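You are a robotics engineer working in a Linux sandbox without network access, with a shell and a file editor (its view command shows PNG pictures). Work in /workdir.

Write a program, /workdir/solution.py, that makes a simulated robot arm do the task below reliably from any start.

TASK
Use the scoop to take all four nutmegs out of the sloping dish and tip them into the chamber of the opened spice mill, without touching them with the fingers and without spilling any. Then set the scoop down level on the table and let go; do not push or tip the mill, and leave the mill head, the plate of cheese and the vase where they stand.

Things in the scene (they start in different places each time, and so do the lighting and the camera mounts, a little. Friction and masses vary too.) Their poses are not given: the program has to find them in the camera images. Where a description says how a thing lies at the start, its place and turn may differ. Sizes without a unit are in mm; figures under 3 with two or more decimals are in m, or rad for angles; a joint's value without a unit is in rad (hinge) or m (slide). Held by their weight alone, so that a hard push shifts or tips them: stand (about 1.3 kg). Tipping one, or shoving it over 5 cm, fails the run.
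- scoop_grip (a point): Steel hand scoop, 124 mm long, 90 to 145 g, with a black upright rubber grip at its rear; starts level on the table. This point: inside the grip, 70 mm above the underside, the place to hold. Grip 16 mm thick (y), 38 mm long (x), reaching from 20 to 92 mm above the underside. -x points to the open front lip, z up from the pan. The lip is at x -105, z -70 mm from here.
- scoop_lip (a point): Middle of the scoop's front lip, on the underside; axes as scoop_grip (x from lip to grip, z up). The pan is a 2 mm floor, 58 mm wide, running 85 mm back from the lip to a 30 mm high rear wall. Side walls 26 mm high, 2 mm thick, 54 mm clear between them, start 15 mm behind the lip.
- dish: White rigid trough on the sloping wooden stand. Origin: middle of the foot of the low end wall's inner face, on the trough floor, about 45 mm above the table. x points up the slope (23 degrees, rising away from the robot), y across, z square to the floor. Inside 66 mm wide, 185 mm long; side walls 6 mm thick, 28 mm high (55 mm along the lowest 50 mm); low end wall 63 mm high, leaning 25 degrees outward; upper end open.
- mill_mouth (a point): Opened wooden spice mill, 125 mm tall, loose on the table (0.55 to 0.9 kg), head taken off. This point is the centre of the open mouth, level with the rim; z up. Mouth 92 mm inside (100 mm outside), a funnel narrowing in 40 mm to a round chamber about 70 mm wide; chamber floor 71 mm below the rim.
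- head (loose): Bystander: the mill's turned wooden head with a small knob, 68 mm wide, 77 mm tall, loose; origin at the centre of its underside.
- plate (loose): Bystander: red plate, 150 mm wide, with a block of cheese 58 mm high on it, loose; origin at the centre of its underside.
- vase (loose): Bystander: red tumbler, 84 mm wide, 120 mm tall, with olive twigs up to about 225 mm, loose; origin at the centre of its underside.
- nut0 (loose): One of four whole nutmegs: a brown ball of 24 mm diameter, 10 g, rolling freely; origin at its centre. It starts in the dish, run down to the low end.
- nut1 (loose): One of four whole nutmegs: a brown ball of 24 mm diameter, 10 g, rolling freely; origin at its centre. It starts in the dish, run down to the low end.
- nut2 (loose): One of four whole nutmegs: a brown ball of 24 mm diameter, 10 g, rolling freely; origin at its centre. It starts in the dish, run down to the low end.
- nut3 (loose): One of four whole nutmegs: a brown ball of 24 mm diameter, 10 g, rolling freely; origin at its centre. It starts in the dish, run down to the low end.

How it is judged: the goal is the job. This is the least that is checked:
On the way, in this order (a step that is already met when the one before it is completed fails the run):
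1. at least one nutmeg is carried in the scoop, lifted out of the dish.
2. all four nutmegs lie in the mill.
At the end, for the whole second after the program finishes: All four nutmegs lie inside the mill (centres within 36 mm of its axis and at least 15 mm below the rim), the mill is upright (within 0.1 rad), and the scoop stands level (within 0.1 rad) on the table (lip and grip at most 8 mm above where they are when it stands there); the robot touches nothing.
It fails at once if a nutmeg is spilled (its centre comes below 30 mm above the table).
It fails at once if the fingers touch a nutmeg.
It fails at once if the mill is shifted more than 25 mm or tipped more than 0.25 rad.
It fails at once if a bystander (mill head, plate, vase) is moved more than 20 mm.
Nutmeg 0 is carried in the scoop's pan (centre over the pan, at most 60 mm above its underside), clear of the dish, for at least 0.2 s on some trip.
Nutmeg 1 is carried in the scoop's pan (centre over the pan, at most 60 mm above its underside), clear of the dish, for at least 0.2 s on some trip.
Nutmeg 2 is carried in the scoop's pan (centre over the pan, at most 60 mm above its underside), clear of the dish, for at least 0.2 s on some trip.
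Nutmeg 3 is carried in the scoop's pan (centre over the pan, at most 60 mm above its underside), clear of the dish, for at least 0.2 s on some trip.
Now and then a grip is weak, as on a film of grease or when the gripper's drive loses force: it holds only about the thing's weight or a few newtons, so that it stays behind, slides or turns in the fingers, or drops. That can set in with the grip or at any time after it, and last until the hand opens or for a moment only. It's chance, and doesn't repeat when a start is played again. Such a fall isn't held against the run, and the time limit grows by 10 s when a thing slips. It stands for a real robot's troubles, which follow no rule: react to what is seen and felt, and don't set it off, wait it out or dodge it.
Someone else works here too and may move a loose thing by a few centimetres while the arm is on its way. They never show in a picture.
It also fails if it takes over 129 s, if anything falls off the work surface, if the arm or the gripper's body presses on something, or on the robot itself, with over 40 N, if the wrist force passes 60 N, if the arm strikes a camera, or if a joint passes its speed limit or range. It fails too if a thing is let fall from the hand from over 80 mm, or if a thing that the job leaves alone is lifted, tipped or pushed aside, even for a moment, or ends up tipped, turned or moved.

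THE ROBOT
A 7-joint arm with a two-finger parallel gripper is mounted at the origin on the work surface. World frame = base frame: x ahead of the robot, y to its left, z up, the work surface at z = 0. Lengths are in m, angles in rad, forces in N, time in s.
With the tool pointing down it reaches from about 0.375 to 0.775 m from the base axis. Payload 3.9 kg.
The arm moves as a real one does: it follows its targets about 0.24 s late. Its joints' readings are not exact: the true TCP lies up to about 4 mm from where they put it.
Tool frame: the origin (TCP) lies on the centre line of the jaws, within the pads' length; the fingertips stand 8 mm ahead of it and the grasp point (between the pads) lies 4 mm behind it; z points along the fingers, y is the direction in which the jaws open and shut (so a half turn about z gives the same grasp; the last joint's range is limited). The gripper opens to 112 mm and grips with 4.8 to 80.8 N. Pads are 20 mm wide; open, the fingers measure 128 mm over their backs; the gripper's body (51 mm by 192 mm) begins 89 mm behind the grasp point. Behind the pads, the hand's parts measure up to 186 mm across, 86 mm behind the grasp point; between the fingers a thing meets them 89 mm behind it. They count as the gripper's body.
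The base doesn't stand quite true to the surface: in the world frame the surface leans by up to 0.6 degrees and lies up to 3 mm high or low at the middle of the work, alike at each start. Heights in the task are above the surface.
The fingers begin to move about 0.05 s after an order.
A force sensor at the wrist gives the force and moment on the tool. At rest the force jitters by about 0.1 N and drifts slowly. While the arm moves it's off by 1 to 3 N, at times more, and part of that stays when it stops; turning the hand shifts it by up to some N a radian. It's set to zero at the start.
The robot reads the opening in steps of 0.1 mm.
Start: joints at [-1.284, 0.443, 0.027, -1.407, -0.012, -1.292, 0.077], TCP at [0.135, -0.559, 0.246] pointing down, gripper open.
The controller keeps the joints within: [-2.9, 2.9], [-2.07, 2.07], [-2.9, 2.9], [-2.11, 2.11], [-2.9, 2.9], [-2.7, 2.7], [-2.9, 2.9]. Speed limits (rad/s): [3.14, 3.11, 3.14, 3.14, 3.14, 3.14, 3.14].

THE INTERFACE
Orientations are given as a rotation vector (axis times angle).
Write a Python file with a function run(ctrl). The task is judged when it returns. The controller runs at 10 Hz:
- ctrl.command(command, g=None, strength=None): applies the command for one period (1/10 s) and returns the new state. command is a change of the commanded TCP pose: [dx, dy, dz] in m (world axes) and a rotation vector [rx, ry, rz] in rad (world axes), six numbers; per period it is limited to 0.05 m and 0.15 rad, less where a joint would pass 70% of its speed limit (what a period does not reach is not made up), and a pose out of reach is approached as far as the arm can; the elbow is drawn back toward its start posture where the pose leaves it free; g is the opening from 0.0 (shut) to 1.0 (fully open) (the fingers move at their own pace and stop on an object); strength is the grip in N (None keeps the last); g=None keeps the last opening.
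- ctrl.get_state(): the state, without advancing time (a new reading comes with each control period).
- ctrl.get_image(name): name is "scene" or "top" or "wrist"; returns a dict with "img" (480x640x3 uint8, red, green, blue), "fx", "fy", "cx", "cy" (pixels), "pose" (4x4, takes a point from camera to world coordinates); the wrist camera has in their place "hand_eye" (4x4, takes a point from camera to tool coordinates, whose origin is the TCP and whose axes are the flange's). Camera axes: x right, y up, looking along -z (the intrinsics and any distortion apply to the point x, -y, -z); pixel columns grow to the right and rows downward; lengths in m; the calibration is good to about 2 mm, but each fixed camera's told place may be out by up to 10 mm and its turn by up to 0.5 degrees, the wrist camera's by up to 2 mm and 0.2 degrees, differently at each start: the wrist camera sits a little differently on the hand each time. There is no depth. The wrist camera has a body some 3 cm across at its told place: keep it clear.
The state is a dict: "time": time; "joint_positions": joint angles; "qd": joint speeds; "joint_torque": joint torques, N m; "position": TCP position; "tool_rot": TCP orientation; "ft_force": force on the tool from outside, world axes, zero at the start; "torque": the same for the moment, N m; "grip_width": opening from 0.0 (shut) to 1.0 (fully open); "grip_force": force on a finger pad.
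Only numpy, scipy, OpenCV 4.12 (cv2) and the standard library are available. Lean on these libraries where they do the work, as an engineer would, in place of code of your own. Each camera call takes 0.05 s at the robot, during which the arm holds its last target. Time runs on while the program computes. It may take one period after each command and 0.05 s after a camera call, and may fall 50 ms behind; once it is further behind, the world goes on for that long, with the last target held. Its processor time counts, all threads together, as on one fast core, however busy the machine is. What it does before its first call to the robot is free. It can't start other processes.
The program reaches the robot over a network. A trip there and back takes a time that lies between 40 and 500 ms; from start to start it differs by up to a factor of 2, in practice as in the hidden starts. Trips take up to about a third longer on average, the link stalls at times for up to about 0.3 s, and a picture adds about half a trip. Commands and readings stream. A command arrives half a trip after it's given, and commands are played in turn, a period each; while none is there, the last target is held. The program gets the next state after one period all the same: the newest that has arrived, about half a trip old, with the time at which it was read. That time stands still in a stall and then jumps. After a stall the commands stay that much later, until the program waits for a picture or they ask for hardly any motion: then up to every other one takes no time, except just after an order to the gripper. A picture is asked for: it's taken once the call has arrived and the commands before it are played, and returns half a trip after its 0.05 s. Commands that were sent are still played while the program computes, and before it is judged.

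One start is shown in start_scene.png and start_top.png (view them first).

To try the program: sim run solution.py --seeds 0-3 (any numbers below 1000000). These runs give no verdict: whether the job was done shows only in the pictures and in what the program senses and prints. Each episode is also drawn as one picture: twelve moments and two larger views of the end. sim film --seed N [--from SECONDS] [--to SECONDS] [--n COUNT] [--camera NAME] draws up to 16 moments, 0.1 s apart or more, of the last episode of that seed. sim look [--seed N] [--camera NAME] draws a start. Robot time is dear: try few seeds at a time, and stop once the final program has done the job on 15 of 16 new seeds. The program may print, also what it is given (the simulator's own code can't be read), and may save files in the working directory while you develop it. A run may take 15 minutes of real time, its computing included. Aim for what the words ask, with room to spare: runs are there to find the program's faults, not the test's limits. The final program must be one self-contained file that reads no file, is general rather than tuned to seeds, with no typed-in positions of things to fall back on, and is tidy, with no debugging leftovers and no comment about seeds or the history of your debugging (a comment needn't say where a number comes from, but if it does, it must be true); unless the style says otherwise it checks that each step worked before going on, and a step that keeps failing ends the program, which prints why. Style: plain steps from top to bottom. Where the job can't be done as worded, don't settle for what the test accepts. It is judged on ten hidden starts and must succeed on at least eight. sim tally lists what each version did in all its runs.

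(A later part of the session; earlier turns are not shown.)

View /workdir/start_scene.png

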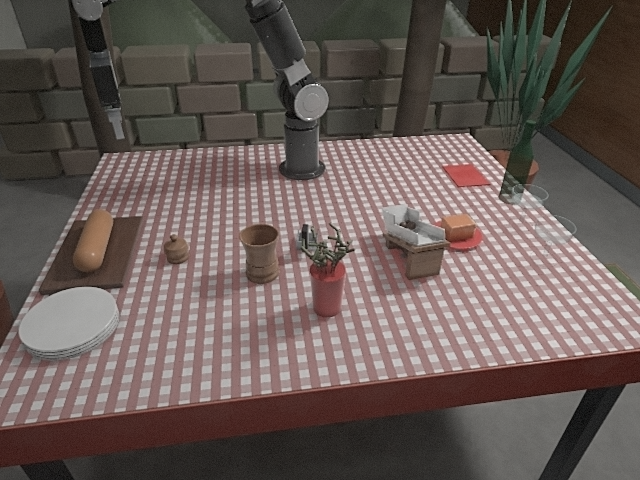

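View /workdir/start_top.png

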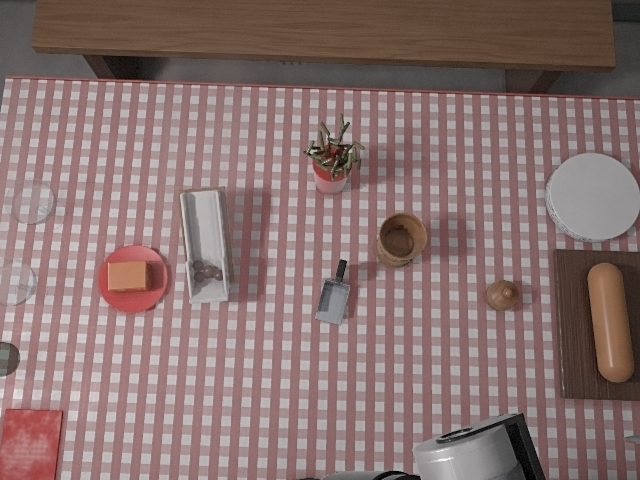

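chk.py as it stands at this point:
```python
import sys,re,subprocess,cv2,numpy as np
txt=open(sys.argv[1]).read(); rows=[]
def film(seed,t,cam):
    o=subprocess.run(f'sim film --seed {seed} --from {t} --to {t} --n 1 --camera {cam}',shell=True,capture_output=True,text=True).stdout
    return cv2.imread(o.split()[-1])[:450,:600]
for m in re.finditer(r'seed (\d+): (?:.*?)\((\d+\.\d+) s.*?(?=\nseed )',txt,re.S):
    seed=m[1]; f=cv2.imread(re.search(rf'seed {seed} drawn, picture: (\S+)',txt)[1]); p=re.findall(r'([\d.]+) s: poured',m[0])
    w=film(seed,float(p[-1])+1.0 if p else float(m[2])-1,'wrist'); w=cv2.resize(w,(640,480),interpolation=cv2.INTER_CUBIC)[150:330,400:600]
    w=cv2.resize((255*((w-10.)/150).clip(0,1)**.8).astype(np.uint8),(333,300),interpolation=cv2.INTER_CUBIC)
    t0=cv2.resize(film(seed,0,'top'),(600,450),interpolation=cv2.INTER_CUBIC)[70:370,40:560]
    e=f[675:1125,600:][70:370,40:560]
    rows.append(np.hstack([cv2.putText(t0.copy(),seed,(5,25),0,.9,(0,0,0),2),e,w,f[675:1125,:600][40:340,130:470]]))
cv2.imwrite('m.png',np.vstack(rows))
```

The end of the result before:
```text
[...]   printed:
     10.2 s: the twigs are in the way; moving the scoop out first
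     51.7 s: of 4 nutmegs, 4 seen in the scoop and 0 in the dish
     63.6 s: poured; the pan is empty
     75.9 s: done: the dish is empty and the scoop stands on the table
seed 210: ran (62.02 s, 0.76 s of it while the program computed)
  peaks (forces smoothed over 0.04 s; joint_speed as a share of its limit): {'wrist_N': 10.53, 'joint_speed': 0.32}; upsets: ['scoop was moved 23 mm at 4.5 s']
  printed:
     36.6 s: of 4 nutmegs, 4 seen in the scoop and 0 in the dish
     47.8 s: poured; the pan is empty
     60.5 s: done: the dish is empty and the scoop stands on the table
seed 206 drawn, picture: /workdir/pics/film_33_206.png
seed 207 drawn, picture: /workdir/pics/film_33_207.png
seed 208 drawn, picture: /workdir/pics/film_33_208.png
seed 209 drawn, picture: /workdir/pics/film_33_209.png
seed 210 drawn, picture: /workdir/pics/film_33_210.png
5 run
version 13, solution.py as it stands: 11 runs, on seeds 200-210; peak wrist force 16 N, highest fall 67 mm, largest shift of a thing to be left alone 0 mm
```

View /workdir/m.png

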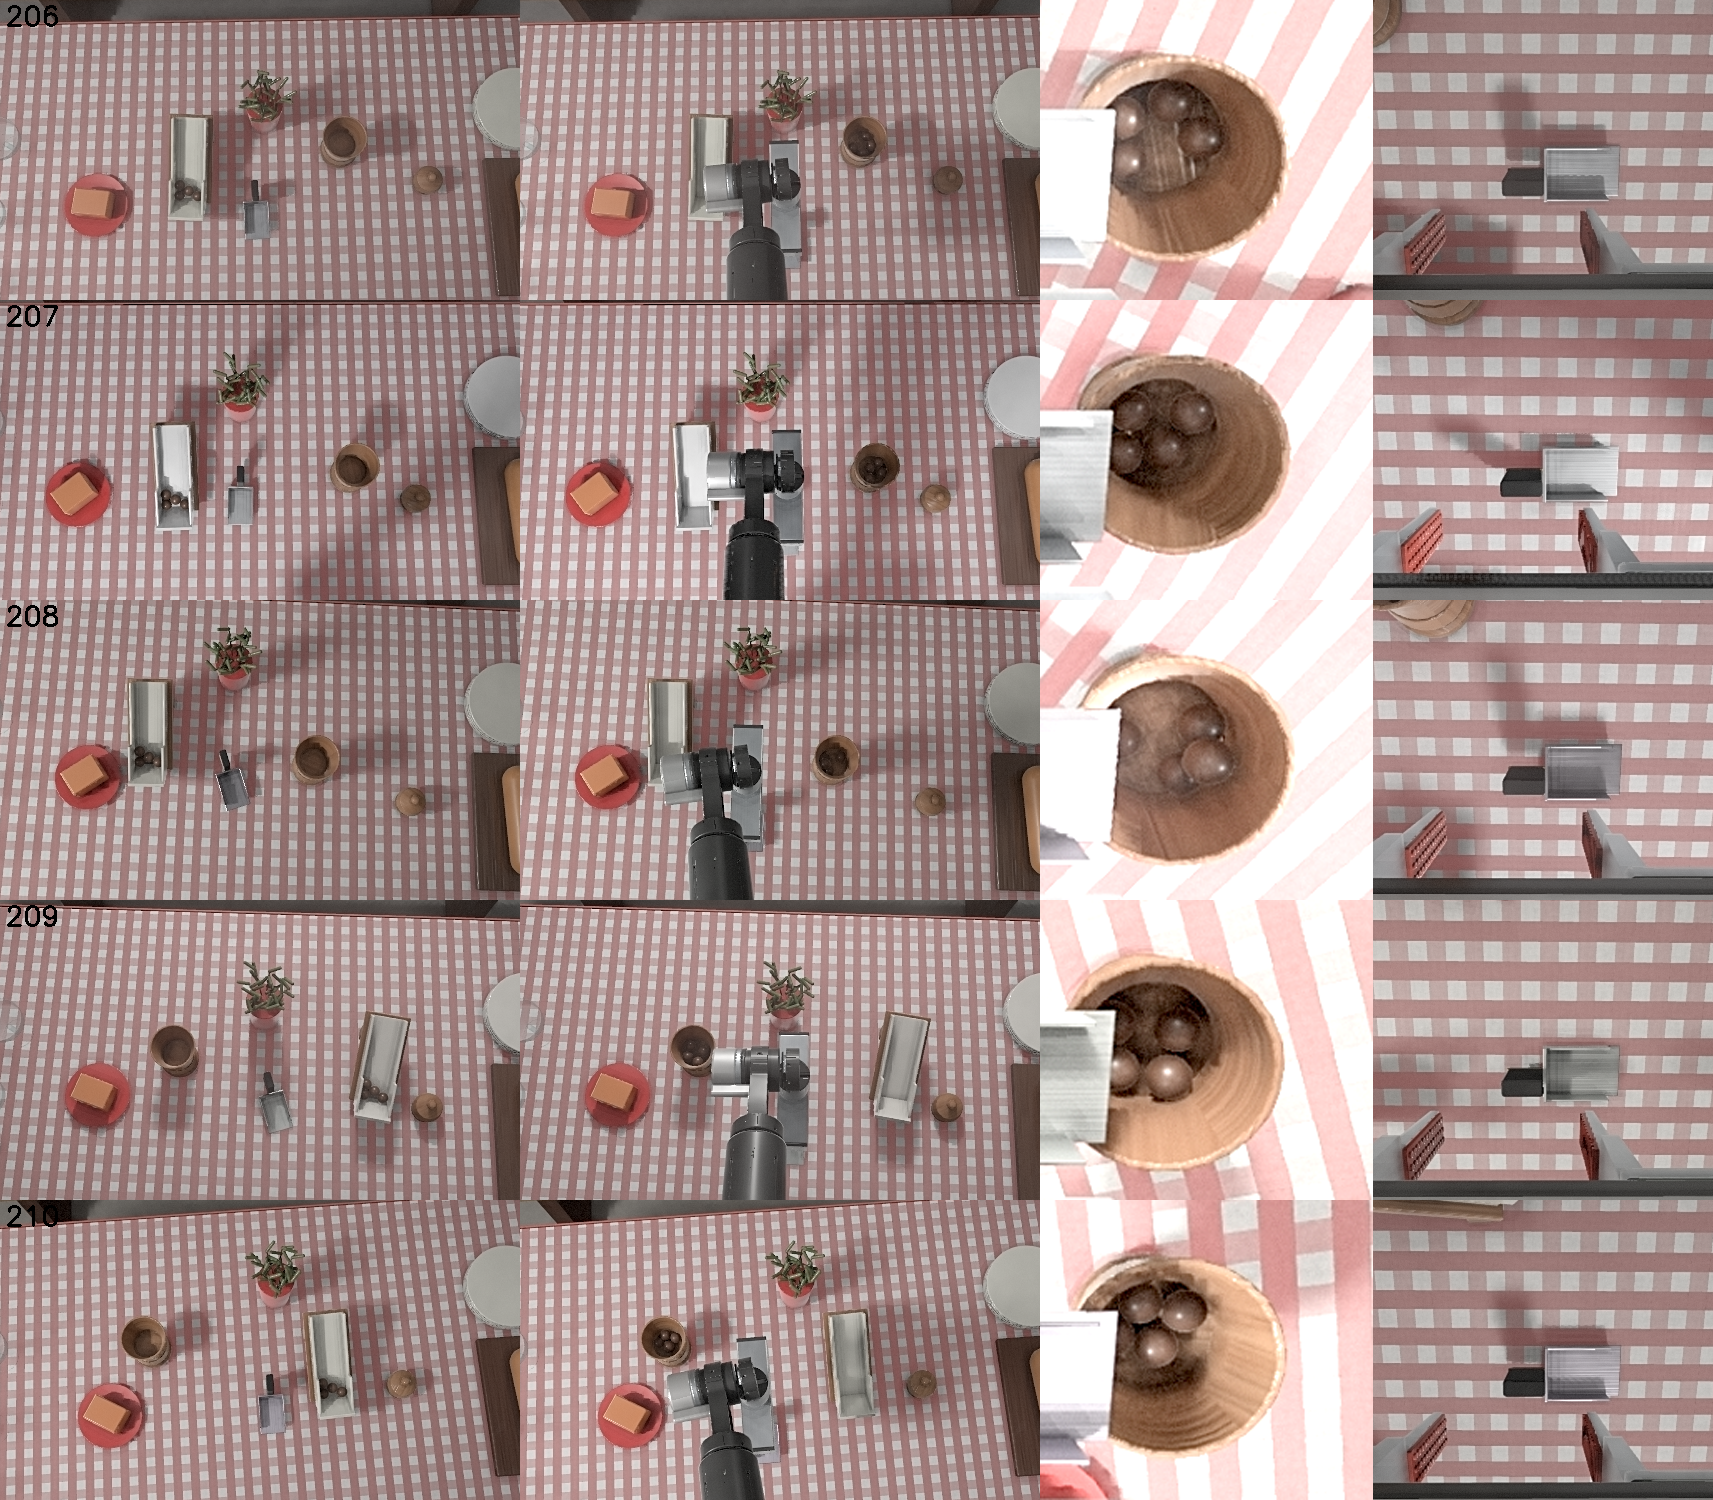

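```bash
cd /workdir; python3 - <<'E'
import subprocess,cv2,numpy as np
ims=[]
for t,cam,box in [(49.3,'wrist',(120,330,340,580)),(49.7,'wrist',(120,330,340,580)),(61,'top',(170,245,140,226))]:
    o=subprocess.run(f'sim film --seed 210 --from {t} --to {t} --n 1 --camera {cam}',shell=True,capture_output=True,text=True).stdout
    w=cv2.imread(o.split()[-1])[box[0]:box[1],box[2]:box[3]]
    ims.append(cv2.resize((255*((w-10.)/150).clip(0,1)**.8).astype(np.uint8),(480,420),interpolation=cv2.INTER_CUBIC))
cv2.imwrite('m210.png',np.hstack(ims))
E
sim run solution.py --seeds 211-215 > f3.txt; cat f3.txt; python3 chk.py f3.txt; sim tally | tail -1
```

View /workdir/m210.png

View /workdir/m.png

```text
seed 211: ran (81.88 s, 1.05 s of it while the program computed)
  peaks (forces smoothed over 0.04 s; joint_speed as a share of its limit): {'wrist_N': 11.82, 'joint_speed': 0.38}; upsets: ['scoop was moved 22 mm at 5.3 s']
  printed:
     13.1 s: the twigs are in the way; moving the scoop out first
     55.6 s: of 4 nutmegs, 4 seen in the scoop and 0 in the dish
     67.0 s: poured; the pan is empty
     80.3 s: done: the dish is empty and the scoop stands on the table
seed 212: ran (64.73 s, 0.72 s of it while the program computed)
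  peaks (forces smoothed over 0.04 s; joint_speed as a share of its limit): {'wrist_N': 16.62, 'joint_speed': 0.44}
  printed:
     38.2 s: of 4 nutmegs, 4 seen in the scoop and 0 in the dish
     50.2 s: poured; the pan is empty
     63.1 s: done: the dish is empty and the scoop stands on the table
seed 213: ran (69.31 s, 0.92 s of it while the program computed)
  peaks (forces smoothed over 0.04 s; joint_speed as a share of its limit): {'wrist_N': 9.01, 'joint_speed': 0.28}
  printed:
     33.3 s: nutmegs are locked at the lip; shaking them in
     43.9 s: of 4 nutmegs, 4 seen in the scoop and 0 in the dish
     55.2 s: poured; the pan is empty
     67.8 s: done: the dish is empty and the scoop stands on the table
seed 214: ran (31.21 s, 0.42 s of it while the program computed)
  peaks (forces smoothed over 0.04 s; joint_speed as a share of its limit): {'wrist_N': 35.45, 'joint_speed': 0.38}; upsets: ['scoop was moved 24 mm at 4.5 s']
  printed:
      8.3 s: the twigs are in the way; moving the scoop out first
     29.6 s: stopped: the hand ran into something
seed 215: ran (77.43 s, 1.02 s of it while the program computed)
  peaks (forces smoothed over 0.04 s; joint_speed as a share of its limit): {'wrist_N': 16.4, 'joint_speed': 0.37}; upsets: ['scoop was moved 25 mm at 4.8 s']
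  printed:
      9.0 s: the twigs are in the way; moving the scoop out first
     50.0 s: of 4 nutmegs, 4 seen in the scoop and 0 in the dish
     62.3 s: poured; the pan is empty
     75.9 s: done: the dish is empty and the scoop stands on the table
seed 211 drawn, picture: /workdir/pics/film_38_211.png
seed 212 drawn, picture: /workdir/pics/film_38_212.png
seed 213 drawn, picture: /workdir/pics/film_38_213.png
seed 214 drawn, picture: /workdir/pics/film_38_214.png
seed 215 drawn, picture: /workdir/pics/film_38_215.png
5 run
version 13, solution.py as it stands: 16 runs, on seeds 200-215; peak wrist force 36 N, highest fall 67 mm, largest shift of a thing to be left alone 0 mm
```

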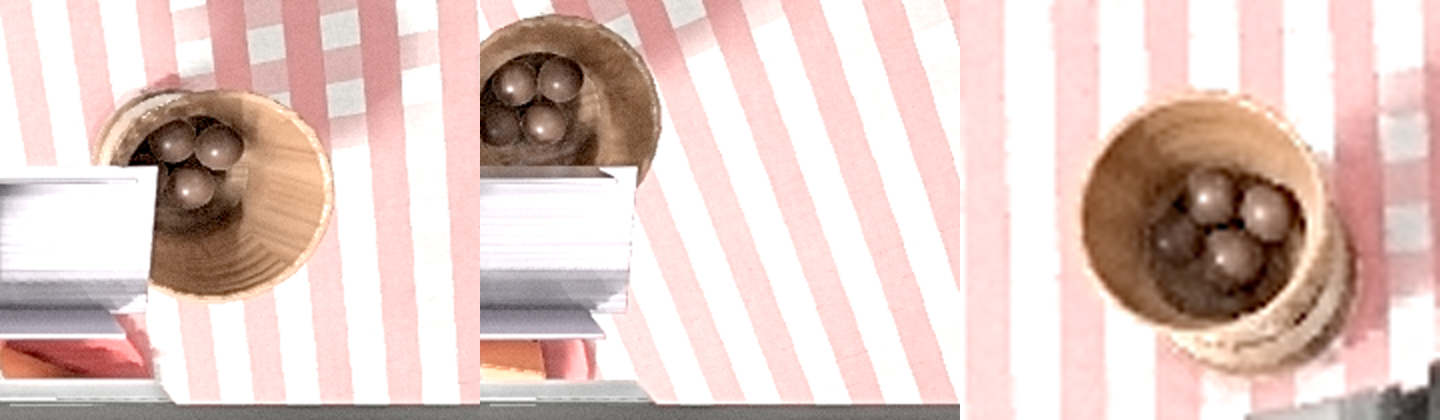

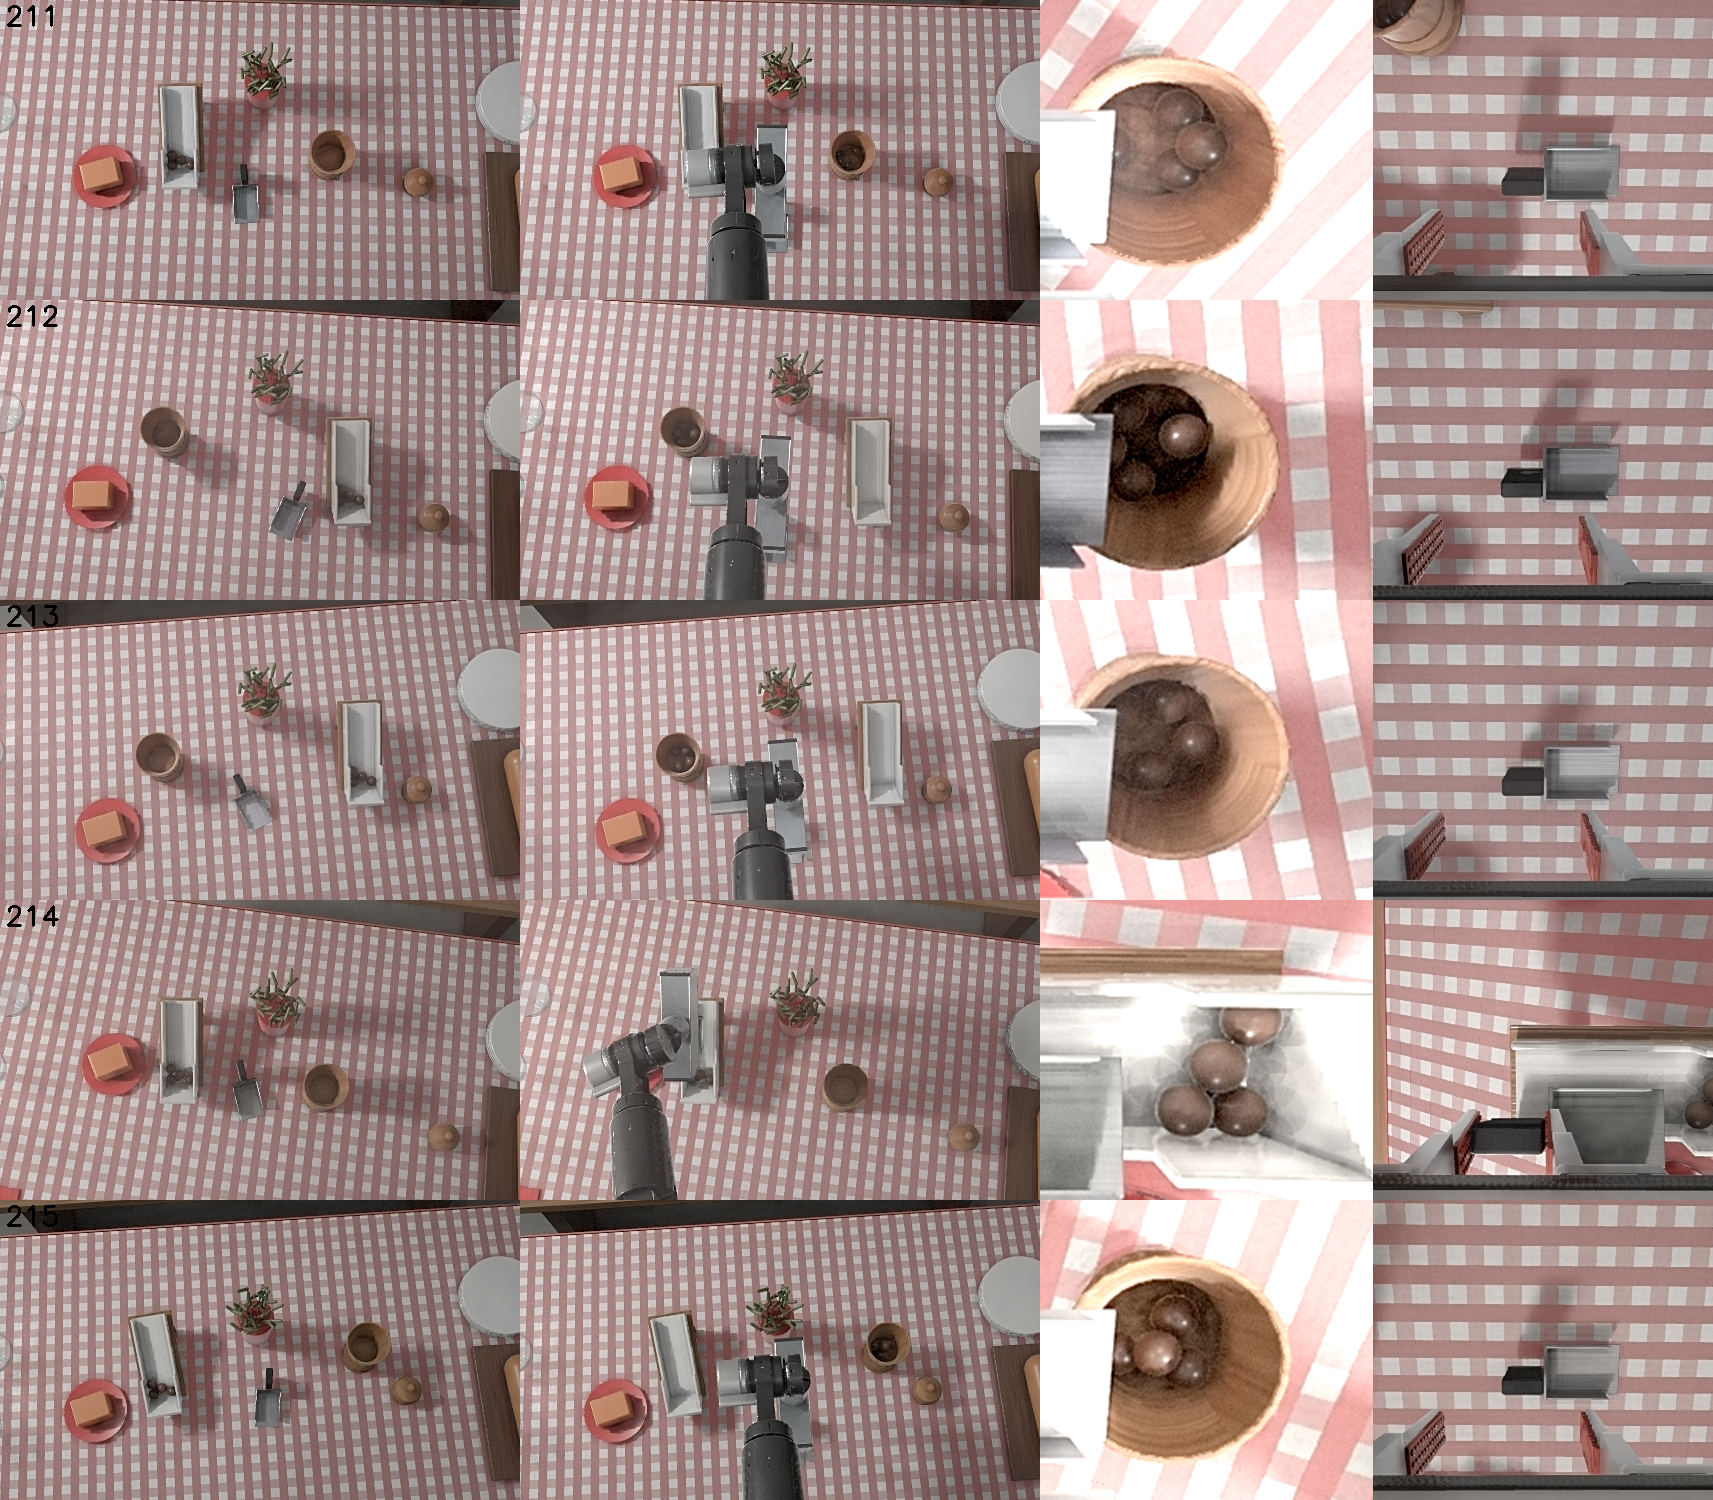

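```bash
cd /workdir; python3 - <<'E'
import subprocess,cv2,numpy as np
def film(s,t,cam):
    o=subprocess.run(f'sim film --seed {s} --from {t} --to {t} --n 1 --camera {cam}',shell=True,capture_output=True,text=True).stdout
    return cv2.imread(o.split()[-1])[:450,:600]
rows=[]
for s,p,c,e in [(211,67,(332,152),81),(212,50.2,(165,131),64),(213,55.2,(159,157),69)]:
    ims=[film(s,round(p+d,1),'wrist')[100:330,300:560] for d in (1.5,1.8)]
    x,y=c[0]+40,c[1]+70
    ims.append(film(s,e,'top')[y-32:y+32,x-36:x+36])
    rows.append(np.hstack([cv2.resize((255*((w-5.)/120).clip(0,1)**.7).astype(np.uint8),(450,400),interpolation=cv2.INTER_CUBIC) for w in ims]))
cv2.imwrite('m210.png',np.vstack(rows))
E
sim film --seed 214 --from 20 --to 31 --n 12 --camera wrist | tail -1 | awk '{print $NF}' | xargs -I{} cp {} w214.png; cat part_vision.py
```

View /workdir/m210.png

View /workdir/w214.png

```text
"""Scoop four nutmegs out of the sloping dish and tip them into the spice mill.

The top camera gives rough places; the wrist camera refines each one by fitting the thing's
edges. The scoop slides down the dish under the nutmegs, climbs the end wall while it tilts
back, and touches that wall so that they roll into the pan. The steps are at the end of the file.
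"""
import cv2
import numpy as np
from scipy.spatial.transform import Rotation

cv2.setNumThreads(1)
MM = 0.001
DEG = np.pi / 180


class Failed(Exception):
    """A step that cannot be made to work; the text says why."""


# ---------------------------------------------------------------- poses (4x4)

def pose(xyz=(0, 0, 0), rotvec=(0, 0, 0)):
    T = np.eye(4)
    T[:3, :3] = Rotation.from_rotvec(rotvec).as_matrix()
    T[:3, 3] = xyz
    return T


def shift(x=0.0, y=0.0, z=0.0):
    return pose((x, y, z))


def turn(x=0.0, y=0.0, z=0.0):
    return pose(rotvec=(x, y, z))


def inv(T):
    return np.linalg.inv(T)


def apply(T, points):
    return np.asarray(points) @ T[:3, :3].T + T[:3, 3]


def rotvec_of(T):
    return Rotation.from_matrix(T[:3, :3]).as_rotvec()


def heading(T):
    return np.arctan2(T[1, 0], T[0, 0])


def apart(A, B):
    """Distance and angle between two poses."""
    D = inv(A) @ B
    return np.linalg.norm(D[:3, 3]), np.linalg.norm(rotvec_of(D))


# ---------------------------------------------------------------- shapes (given in mm)

def box(xs, ys, zs, frame=np.eye(4)):
    low, high = np.sort(np.array([xs, ys, zs]) * MM, axis=1).T
    return frame @ shift(*(low + high) / 2), (high - low) / 2


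class Shape:
    """Points along a thing's edges, and the boxes that can hide them."""

    def __init__(self, lines, boxes, spacing):
        points, tangents = [], []
        for line in lines:
            line = np.array(line, float)
            for a, b in zip(line[:-1], line[1:]):
                length = np.linalg.norm(b - a)
                n = max(1, int(length / spacing))
                points += [a + (b - a) * (i + 0.5) / n for i in range(n)]
                tangents += [(b - a) / length] * n
        self.points, self.tangents = np.array(points) * MM, np.array(tangents)
        self.boxes = boxes


def mirrored(lines):
    return lines + [[(x, -y, z) for x, y, z in line] for line in lines]


def circle(radius):
    return [(radius * np.cos(a), radius * np.sin(a)) for a in np.linspace(0, 2 * np.pi, 73)]


NUTMEGS = 4
SLOPE = 23 * DEG        # of the dish's floor
LEAN = 25 * DEG         # of its end wall
DISH_Z = 0.045
MILL_Z = 0.125

# The scoop's frame has its origin at the lip. Rounded edges are drawn a little inside.
SCOOP = Shape(
    mirrored([[(0, 0, 1), (0, 29, 1), (15, 29, 1)],
              [(15, 29, 26), (85, 29, 26)],
              [(15, 27, 26), (85, 27, 26)],
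              [(15, 29, 0), (85, 29, 0)],
              [(85, 0, 30), (85, 29, 30)],
              [(86.5, 0, 91), (86.5, 7.5, 91), (123.5, 7.5, 91), (123.5, 0, 91)],
              [(87, 7.5, 20), (123, 7.5, 20)],
              [(123.5, 7.5, 20), (123.5, 7.5, 91)]]),
    [box((0, 87), (-29, 29), (0, 2)), box((85, 87), (-29, 29), (0, 30)),
     box((15, 87), (27, 29), (0, 26)), box((15, 87), (-27, -29), (0, 26)),
     box((86.5, 123.5), (-7.5, 7.5), (20, 91))], 2.5)

GRIP_POINTS = np.array([(x, y, z) for x in range(92, 119, 4) for y in (-6.3, 6.3) for z in (34, 89)]) * MM

DISH = Shape(
    mirrored([[(185, 38.6, 27.6), (50, 38.6, 27.6), (50, 38.6, 54.6), (-25, 38.6, 54.6)],
              [(185, 33.3, 27.6), (50, 33.3, 27.6), (50, 33.3, 54.6), (-25, 33.3, 54.6)],
              [(185, 0, 0), (185, 33, 0)],
              [(185, 33, 0), (185, 33, 28)],
              [(-29.4, 0, 63), (-29.4, 39, 63)],
              [(-34.5, 0, 60.6), (-34.5, 39, 60.6)]]),
    [box((0, 185), (-39, 39), (-6, 0)), box((-5.6, 0), (-39, 39), (0, 69.5), turn(y=-LEAN))]
    + [box((0, 185), (33.3 * s, 38.6 * s), (0, 27.6)) for s in (1, -1)]
    + [box((-25, 50), (33.3 * s, 38.6 * s), (0, 54.6)) for s in (1, -1)], 3)

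DISH_BULK = [box((-35, 195), (-48, 48), (-15, 50))]

MILL = Shape([[(x, y, 0) for x, y in circle(49.5)]], [], 3)


def hand_boxes(tool, opening):
    """The parts of the gripper that the wrist camera cannot see past."""
    half = opening * 56
    boxes = [box((-30, 21), (-200, 200), (-150, -89), tool)]
    for s in (1, -1):
        boxes.append(box((-12, 12), (s * (half - 1), s * (half + 10)), (-89, 9), tool))
        boxes.append(box((-15, 15), (s * (half + 4), s * (half + 18)), (-89, -28), tool))
    return boxes


def placed(boxes, T):
    return [(T @ frame, half) for frame, half in boxes]


def hidden(eye, points, boxes):
    """Which points lie behind one of the boxes, seen from the eye."""
    result = np.zeros(len(points), bool)
    for frame, half in boxes:
        back = inv(frame)
        start = apply(back, eye)
        ray = apply(back, points) - start + 1e-12
        inner = half - 0.3 * MM
        t = np.stack([(-inner - start) / ray, (inner - start) / ray])
        enter, leave = t.min(0).max(1), t.max(0).min(1)
        result |= (enter < leave) & (enter < 1) & (leave > 0)
    return result


# ---------------------------------------------------------------- pictures

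class View:
    """A picture, where it was taken from, and its colour masks."""

    def __init__(self, shot, tool=None, opening=None):
        self.tool = tool
        self.camera = shot["pose"] if tool is None else tool @ shot["hand_eye"]
        self.boxes = [] if tool is None else hand_boxes(tool, opening)
        self.eye = self.camera[:3, 3]
        self.focal = shot["fx"]
        K = np.array([[shot["fx"], 0, -shot["cx"]], [0, -shot["fy"], -shot["cy"]], [0, 0, -1]])
        self.P = K @ inv(self.camera)[:3]
        self.rgb = cv2.GaussianBlur(shot["img"].astype(np.float32), (0, 0), 0.7) + 4
        r, g, b = cv2.split(self.rgb)
        red, yellow = (r - g) / (r + g), (g - b) / (g + b)
        light = g / np.median(g)
        brown = (red > 0.05) & (yellow > 0.025)
        self.masks = {
            "grey": red < 0.04,
            "black": (light < 0.3) | ((light < 0.6) & (red < 0.12) & (yellow < 0.06)),
            "brown": brown,
            "dark brown": brown & (light < 0.75),
            "nutmeg": (red > 0.04) & (yellow > 0.01),
            "green": (yellow > 0.035) & (yellow - red > 0.02) & (red < 0.07),
        }
        # Edges are sought in brightness and in hue together.
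        self.layers = cv2.merge([g, 2.5 * (r - g), 2.5 * (g - b)]) / np.median(g)

    def project(self, points):
        h = points @ self.P[:, :3].T + self.P[:, 3]
        return h[..., :2] / h[..., 2:]

    def sees(self, points, boxes=()):
        uv = self.project(points)
        inside = np.all((uv > 8) & (uv < (632, 472)), axis=1)
        return inside & ~hidden(self.eye, points, self.boxes + list(boxes))

    def blank(self, boxes):
        """Wipe a known thing from the colour masks, so that it is not taken for another."""
        signs = np.array([(x, y, z) for x in (-1, 1) for y in (-1, 1) for z in (-1, 1)])
        cover = np.zeros(self.rgb.shape[:2], np.uint8)
        for frame, half in boxes:
            corners = self.project(apply(frame, signs * half)).astype(np.int32)
            cv2.fillConvexPoly(cover, cv2.convexHull(corners), 1)
        self.masks = {name: mask & (cover == 0) for name, mask in self.masks.items()}

    def sample(self, image, uv):
        flat = uv.reshape(-1, uv.shape[-2], 2).astype(np.float32)
        values = cv2.remap(image, flat, None, cv2.INTER_LINEAR, borderMode=cv2.BORDER_REPLICATE)
        return values.reshape(uv.shape[:-1] + image.shape[2:])

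    def plan(self, mask, corner, rise, size, cell):
        """A mask as seen from straight above, on a plane through the corner that rises along x."""
        grid = np.array([[cell, 0, corner[0]], [0, cell, corner[1]], [rise * cell, 0, corner[2]], [0, 0, 1]])
        return cv2.warpPerspective(self.masks[mask].astype(np.float32), self.P @ grid, size,
                                   flags=cv2.INTER_LINEAR | cv2.WARP_INVERSE_MAP)


def rectangle(x0, x1, half):
    return [(x0, -half), (x1, -half), (x1, half), (x0, half)]


# Patches of colour that make up each thing from above: mask, height, outline.
SCOOP_PATCHES = [("grey", 0.012, rectangle(0, 87, 29)), ("black", 0.070, rectangle(86, 124, 10))]
DISH_PATCHES = [("grey", 0.100, rectangle(-52, 165, 39))]
DISH_RISE = 0.2         # of the line from the top of its end wall to its upper end
MILL_PATCHES = [("brown", MILL_Z, circle(52)), ("dark brown", MILL_Z, circle(48))]
TWIG_PATCHES = [("green", 0.190, circle(50))]


def match(view, patches, centre, reach, yaws=(0.0,), rise=0.0):
    """Best x, y and heading of a set of patches within reach of the centre, and its score."""
    cell = 4 * MM
    rim = int(max(np.abs(outline).max() for _, _, outline in patches) * MM / cell) + 10
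    cells = np.ceil(np.array(reach) / cell).astype(int)
    corner = np.array(centre[:2]) - (cells + rim) * cell
    size = tuple(int(n) for n in 2 * (cells + rim) + 1)
    plans = [view.plan(mask, (*corner, z + rise * (corner[0] - centre[0])), rise, size, cell) for mask, z, _ in patches]
    best = (-np.inf, None, None)
    for yaw in yaws:
        score = 0
        for plan, (_, _, outline) in zip(plans, patches):
            corners = np.array(outline) @ turn(z=yaw)[:2, :2].T * MM / cell + rim
            inside = np.zeros((2 * rim + 1,) * 2, np.uint8)
            cv2.fillPoly(inside, [np.round(corners * 16).astype(np.int32)], 1, shift=4)
            border = cv2.dilate(inside, cv2.getStructuringElement(cv2.MORPH_ELLIPSE, (11, 11))) - inside
            kernel = (inside / inside.sum() - border / border.sum()).astype(np.float32)
            score = score + cv2.matchTemplate(plan, kernel, cv2.TM_CCORR) / len(patches)
        _, top, _, where = cv2.minMaxLoc(score)
        if top > best[0]:
            best = (top, corner + (np.array(where) + rim) * cell, yaw)
    return best[1], best[2], best[0]


def edge_samples(view, shape, T, boxes):
    """A shape's visible edge points, with the normals of their edges in the picture."""
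    world = apply(T, shape.points)
    along = view.project(apply(T, shape.points + MM * shape.tangents)) - view.project(world)
    length = np.linalg.norm(along, axis=1)
    keep = view.sees(world, placed(shape.boxes, T) + list(boxes)) & (length > 0.2 * np.median(length))
    return shape.points[keep], (along[:, ::-1] * (1, -1) / length[:, None])[keep]


def edge_strength(view, uv, normals):
    step = view.sample(view.layers, uv + 0.8 * normals) - view.sample(view.layers, uv - 0.8 * normals)
    return np.linalg.norm(step, axis=-1)


def grip_cover(view, poses):
    """For each pose of the scoop, how much of its grip falls on black in the picture."""
    world = GRIP_POINTS @ poses[:, :3, :3].transpose(0, 2, 1) + poses[:, None, :3, 3]
    return view.sample(view.masks["black"].astype(np.float32), view.project(world)).mean(1)


def best_pose(view, shape, poses, boxes=(), bonus=0.0):
    """The one among some similar poses whose edges agree best with the picture."""
    poses = np.array(poses)
    points, normals = edge_samples(view, shape, poses[len(poses) // 2], boxes)
    if len(points) < 20:
        return poses[len(poses) // 2]
    world = points[::2] @ poses[:, :3, :3].transpose(0, 2, 1) + poses[:, None, :3, 3]
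    strength = edge_strength(view, view.project(world), normals[::2])
    return poses[(np.minimum(strength, 0.3).mean(1) + bonus).argmax()]


def span(half, step):
    n = int(round(half / step))
    return np.arange(-n, n + 1) * step


def slid_and_turned(T, shape, reach, swing):
    """Poses near T for a thing that stands on the table."""
    middle = shift(*apply(T, shape.points).mean(0))
    turned = np.array([middle @ turn(z=yaw) @ inv(middle) @ T for yaw in span(swing, 1.5 * DEG)])
    slides = np.array([shift(x, y) for x in span(reach, 1.5 * MM) for y in span(reach, 1.5 * MM)])
    return (slides[:, None] @ turned).reshape(-1, 4, 4)


def fit(view, shape, T, spread, boxes=()):
    """Fit a pose to the picture's edges; spread says how far each of its six axes may be out.

    Returns the pose and the share of its edge points that lie on an edge.
    """
    start, x, spread = T, np.zeros(6), np.array(spread)
    for window in (4, 3, 2, 1.5, 1.5):
        points, normals = edge_samples(view, shape, T, boxes)
        if len(points) < 20:
            return start, 0.0
        uv, across = view.project(apply(T, points)), normals[:, None]
        offsets = np.arange(-2 * window, 2 * window + 0.01, 0.25)
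        profile = edge_strength(view, uv[:, None] + offsets[:, None] * across, across)
        peaks = profile * (profile >= cv2.dilate(profile, np.ones((1, 5), np.uint8)))
        peaks[:, [0, -1]] = 0
        pick = (peaks * np.exp(-0.5 * (offsets / window) ** 2)).argmax(1)
        error = offsets[pick]
        strong = np.clip(peaks[np.arange(len(pick)), pick] / 0.15, 0, 1) ** 2
        nudged = [view.project(apply(start @ pose(*np.split(x + d, 2)), points)) for d in np.eye(6) * 1e-5]
        J = np.stack([((m - uv) * normals).sum(1) / 1e-5 for m in nudged], axis=1)
        dx = np.zeros(6)
        for _ in range(4):
            weight = 0.2 * strong / (1 + ((error - J @ dx) / (0.4 * window)) ** 2)
            dx = np.linalg.solve(J.T * weight @ J + np.diag(spread ** -2), J.T * weight @ error - x / spread ** 2)
        x += dx
        T = start @ pose(*np.split(x, 2))
    return T, np.mean((strong > 0.3) & (np.abs(error - J @ dx) < 1.5))


def find_nutmegs(view, frame, spots, boxes):
    """Nutmegs among the spots where a centre could be; both are given in the frame."""
    centres = apply(frame, spots)
    disc = np.array([(x, y, 0) for x in range(-10, 11, 2) for y in range(-10, 11, 2) if x * x + y * y <= 104])
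    points = centres[:, None] + disc * MM @ view.camera[:3, :3].T
    seen = view.sees(points.reshape(-1, 3), boxes).reshape(points.shape[:2])
    uv = view.project(points)
    mask = view.masks["nutmeg"].astype(np.float32)
    free = seen.mean(1) > 0.3
    found = []
    while len(found) < NUTMEGS:
        hits = (view.sample(mask, uv) * seen).sum(1)
        score = free * hits / (seen.sum(1) + 3)
        best = score.argmax()
        if score[best] < 0.6:
            break
        found.append(spots[best])
        free &= np.linalg.norm(spots - spots[best], axis=1) > 17 * MM
        radius = 11 * MM * view.focal / np.linalg.norm(centres[best] - view.eye)
        cv2.circle(mask, tuple(int(round(n)) for n in view.project(centres[best])), int(radius), 0, -1)
    return np.array(found).reshape(-1, 3)
```

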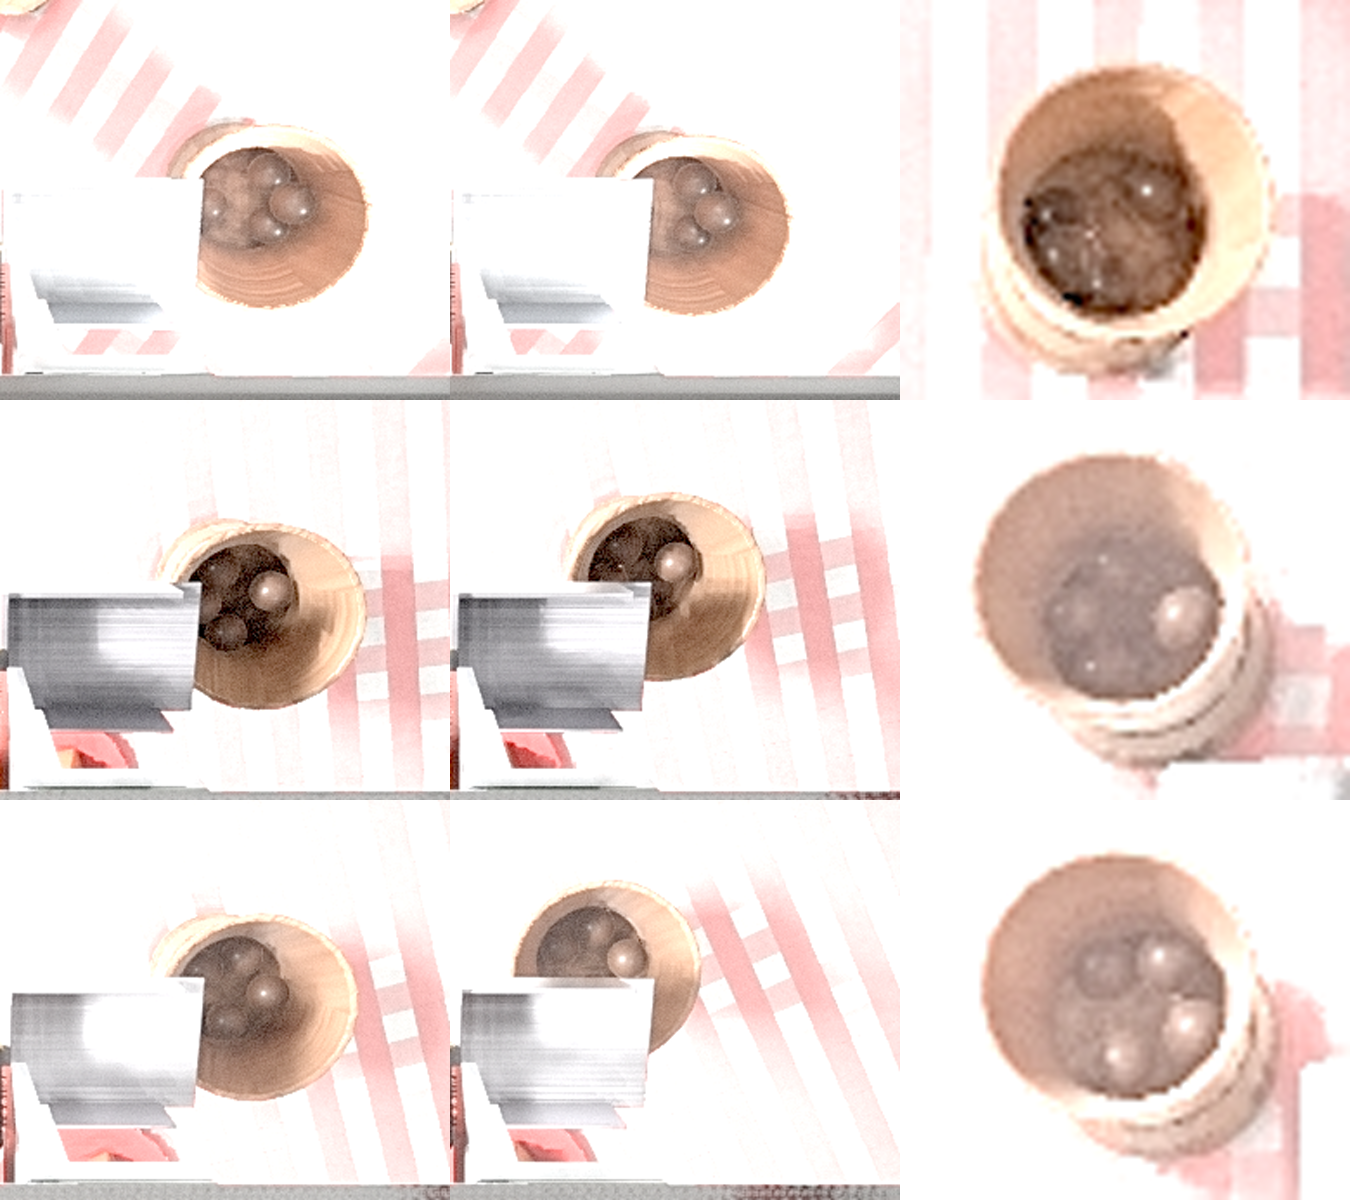

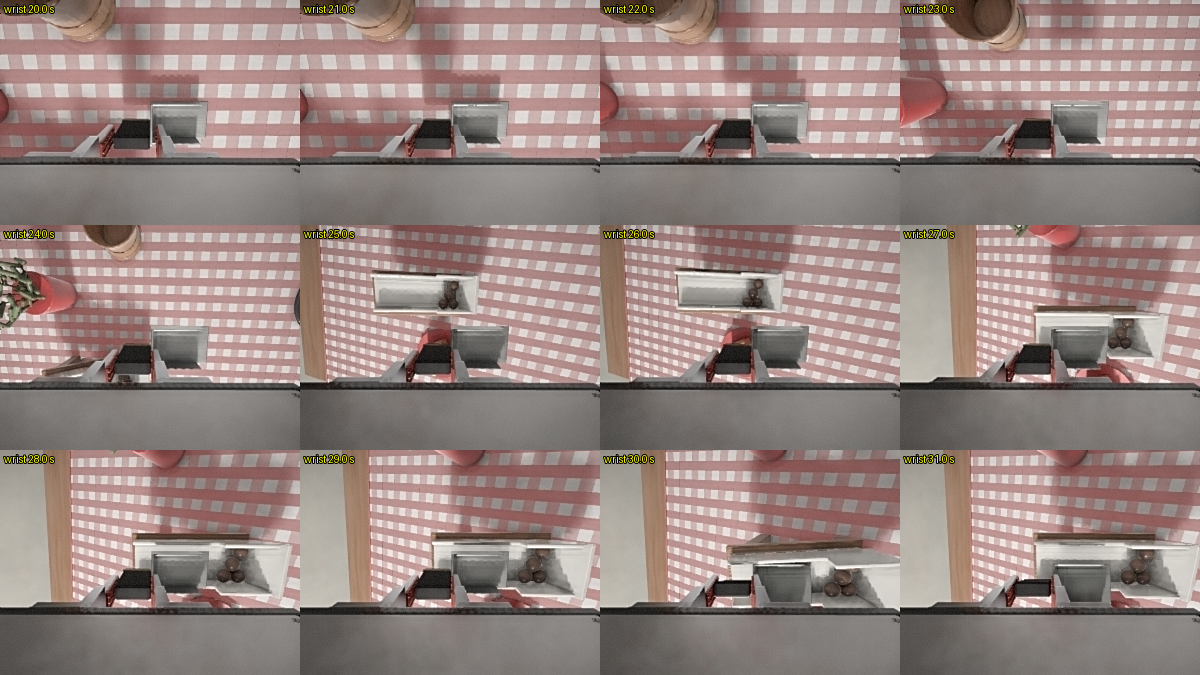

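```bash
cd /workdir; python3 - <<'E'
import subprocess,cv2,numpy as np
def film(s,t,cam):
    o=subprocess.run(f'sim film --seed {s} --from {t} --to {t} --n 1 --camera {cam}',shell=True,capture_output=True,text=True).stdout
    return cv2.imread(o.split()[-1])[:450,:600]
a=[cv2.resize(film(214,t,'wrist')[130:330,230:600],None,fx=1.6,fy=1.6,interpolation=cv2.INTER_CUBIC) for t in (28.4,29.4,29.9)]
b=[cv2.resize(film(214,t,'scene'),(592,444)) for t in (28.4,29.9,31)]
cv2.imwrite('w214.png',np.vstack([np.hstack(a),np.hstack(b)]))
E
md5sum solution.py; grep -n -i 'seed\|debug\|note(\|open(\|imwrite\|DEV_' solution.py; grep -n -B6 -A2 'ran into' solution.py; grep -c 'scoop was moved' f1.txt f2.txt f3.txt; sim tally | tail -1
```

View /workdir/w214.png

```text
ba53ce81046734f6e74903eebe7d06a1  solution.py
480:    def open(self, width=FULL_OPENING):
694:        arm.open(0.056)
732:    arm.open(arm.held_width + 0.04)
867:    arm.open(0.08)
391-    def step(self, goal, **gripper):
392-        """One period toward the goal, minding the wrist force and the grip."""
393-        self.send(goal @ inv(self.tip()), **gripper)
394-        force = self.state["ft_force"]
395-        if np.linalg.norm(force) > BUMP_FORCE:
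396-            self.send(shift(*force / np.linalg.norm(force) * 0.01) @ self.tool())
397:            raise Failed("the hand ran into something")
398-        if self.held is not None:
399-            if abs(self.width() - self.held_width) > 6 * MM:
f1.txt:2
f2.txt:3
f3.txt:3
version 13, solution.py as it stands: 16 runs, on seeds 200-215; peak wrist force 36 N, highest fall 67 mm, largest shift of a thing to be left alone 0 mm
```

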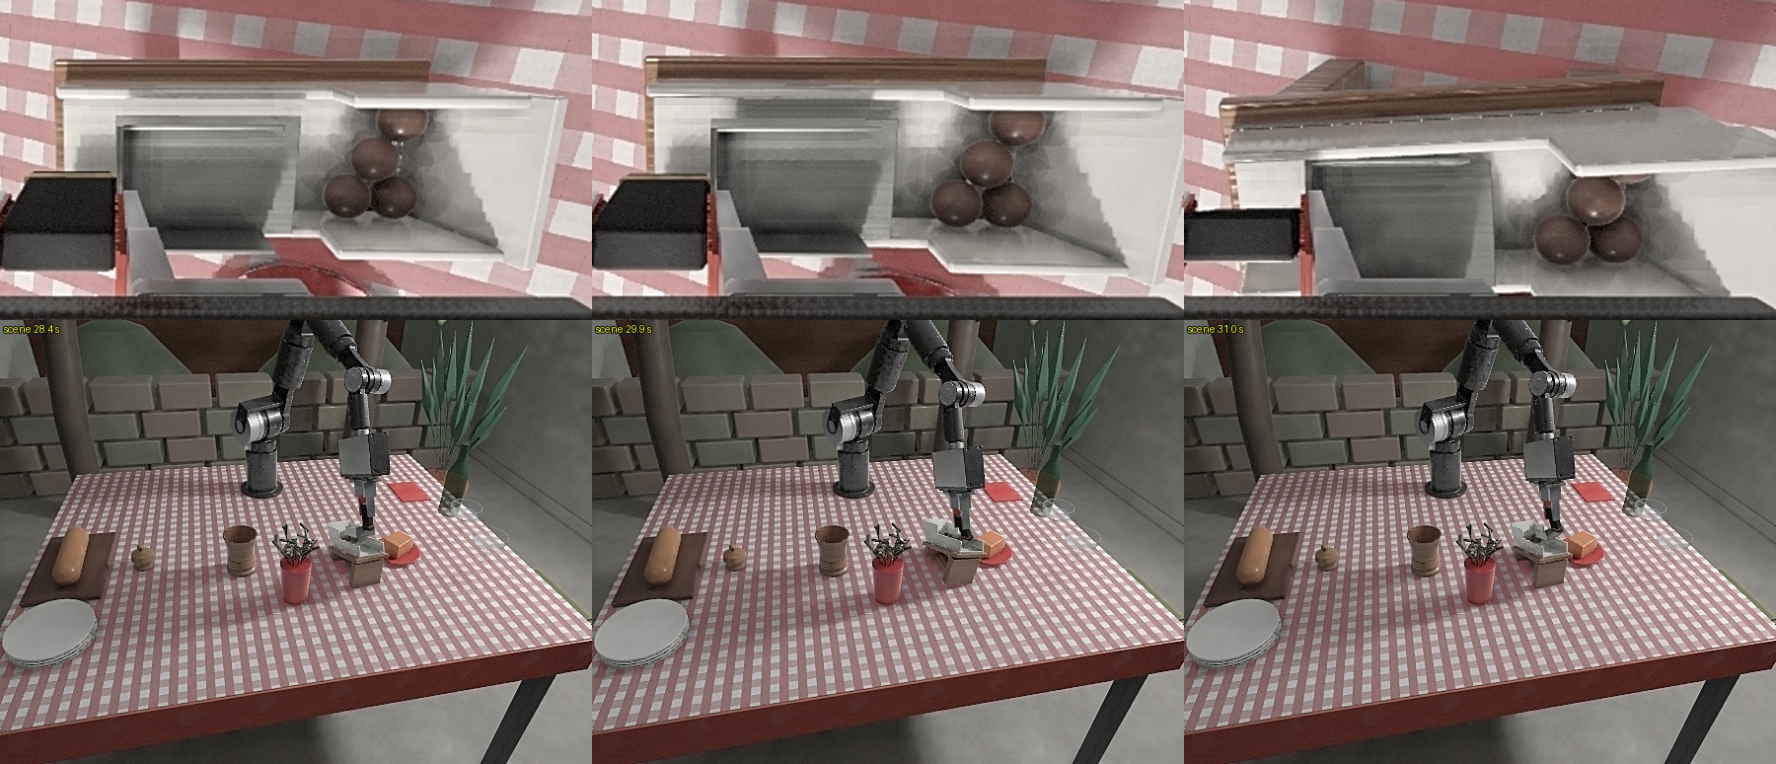

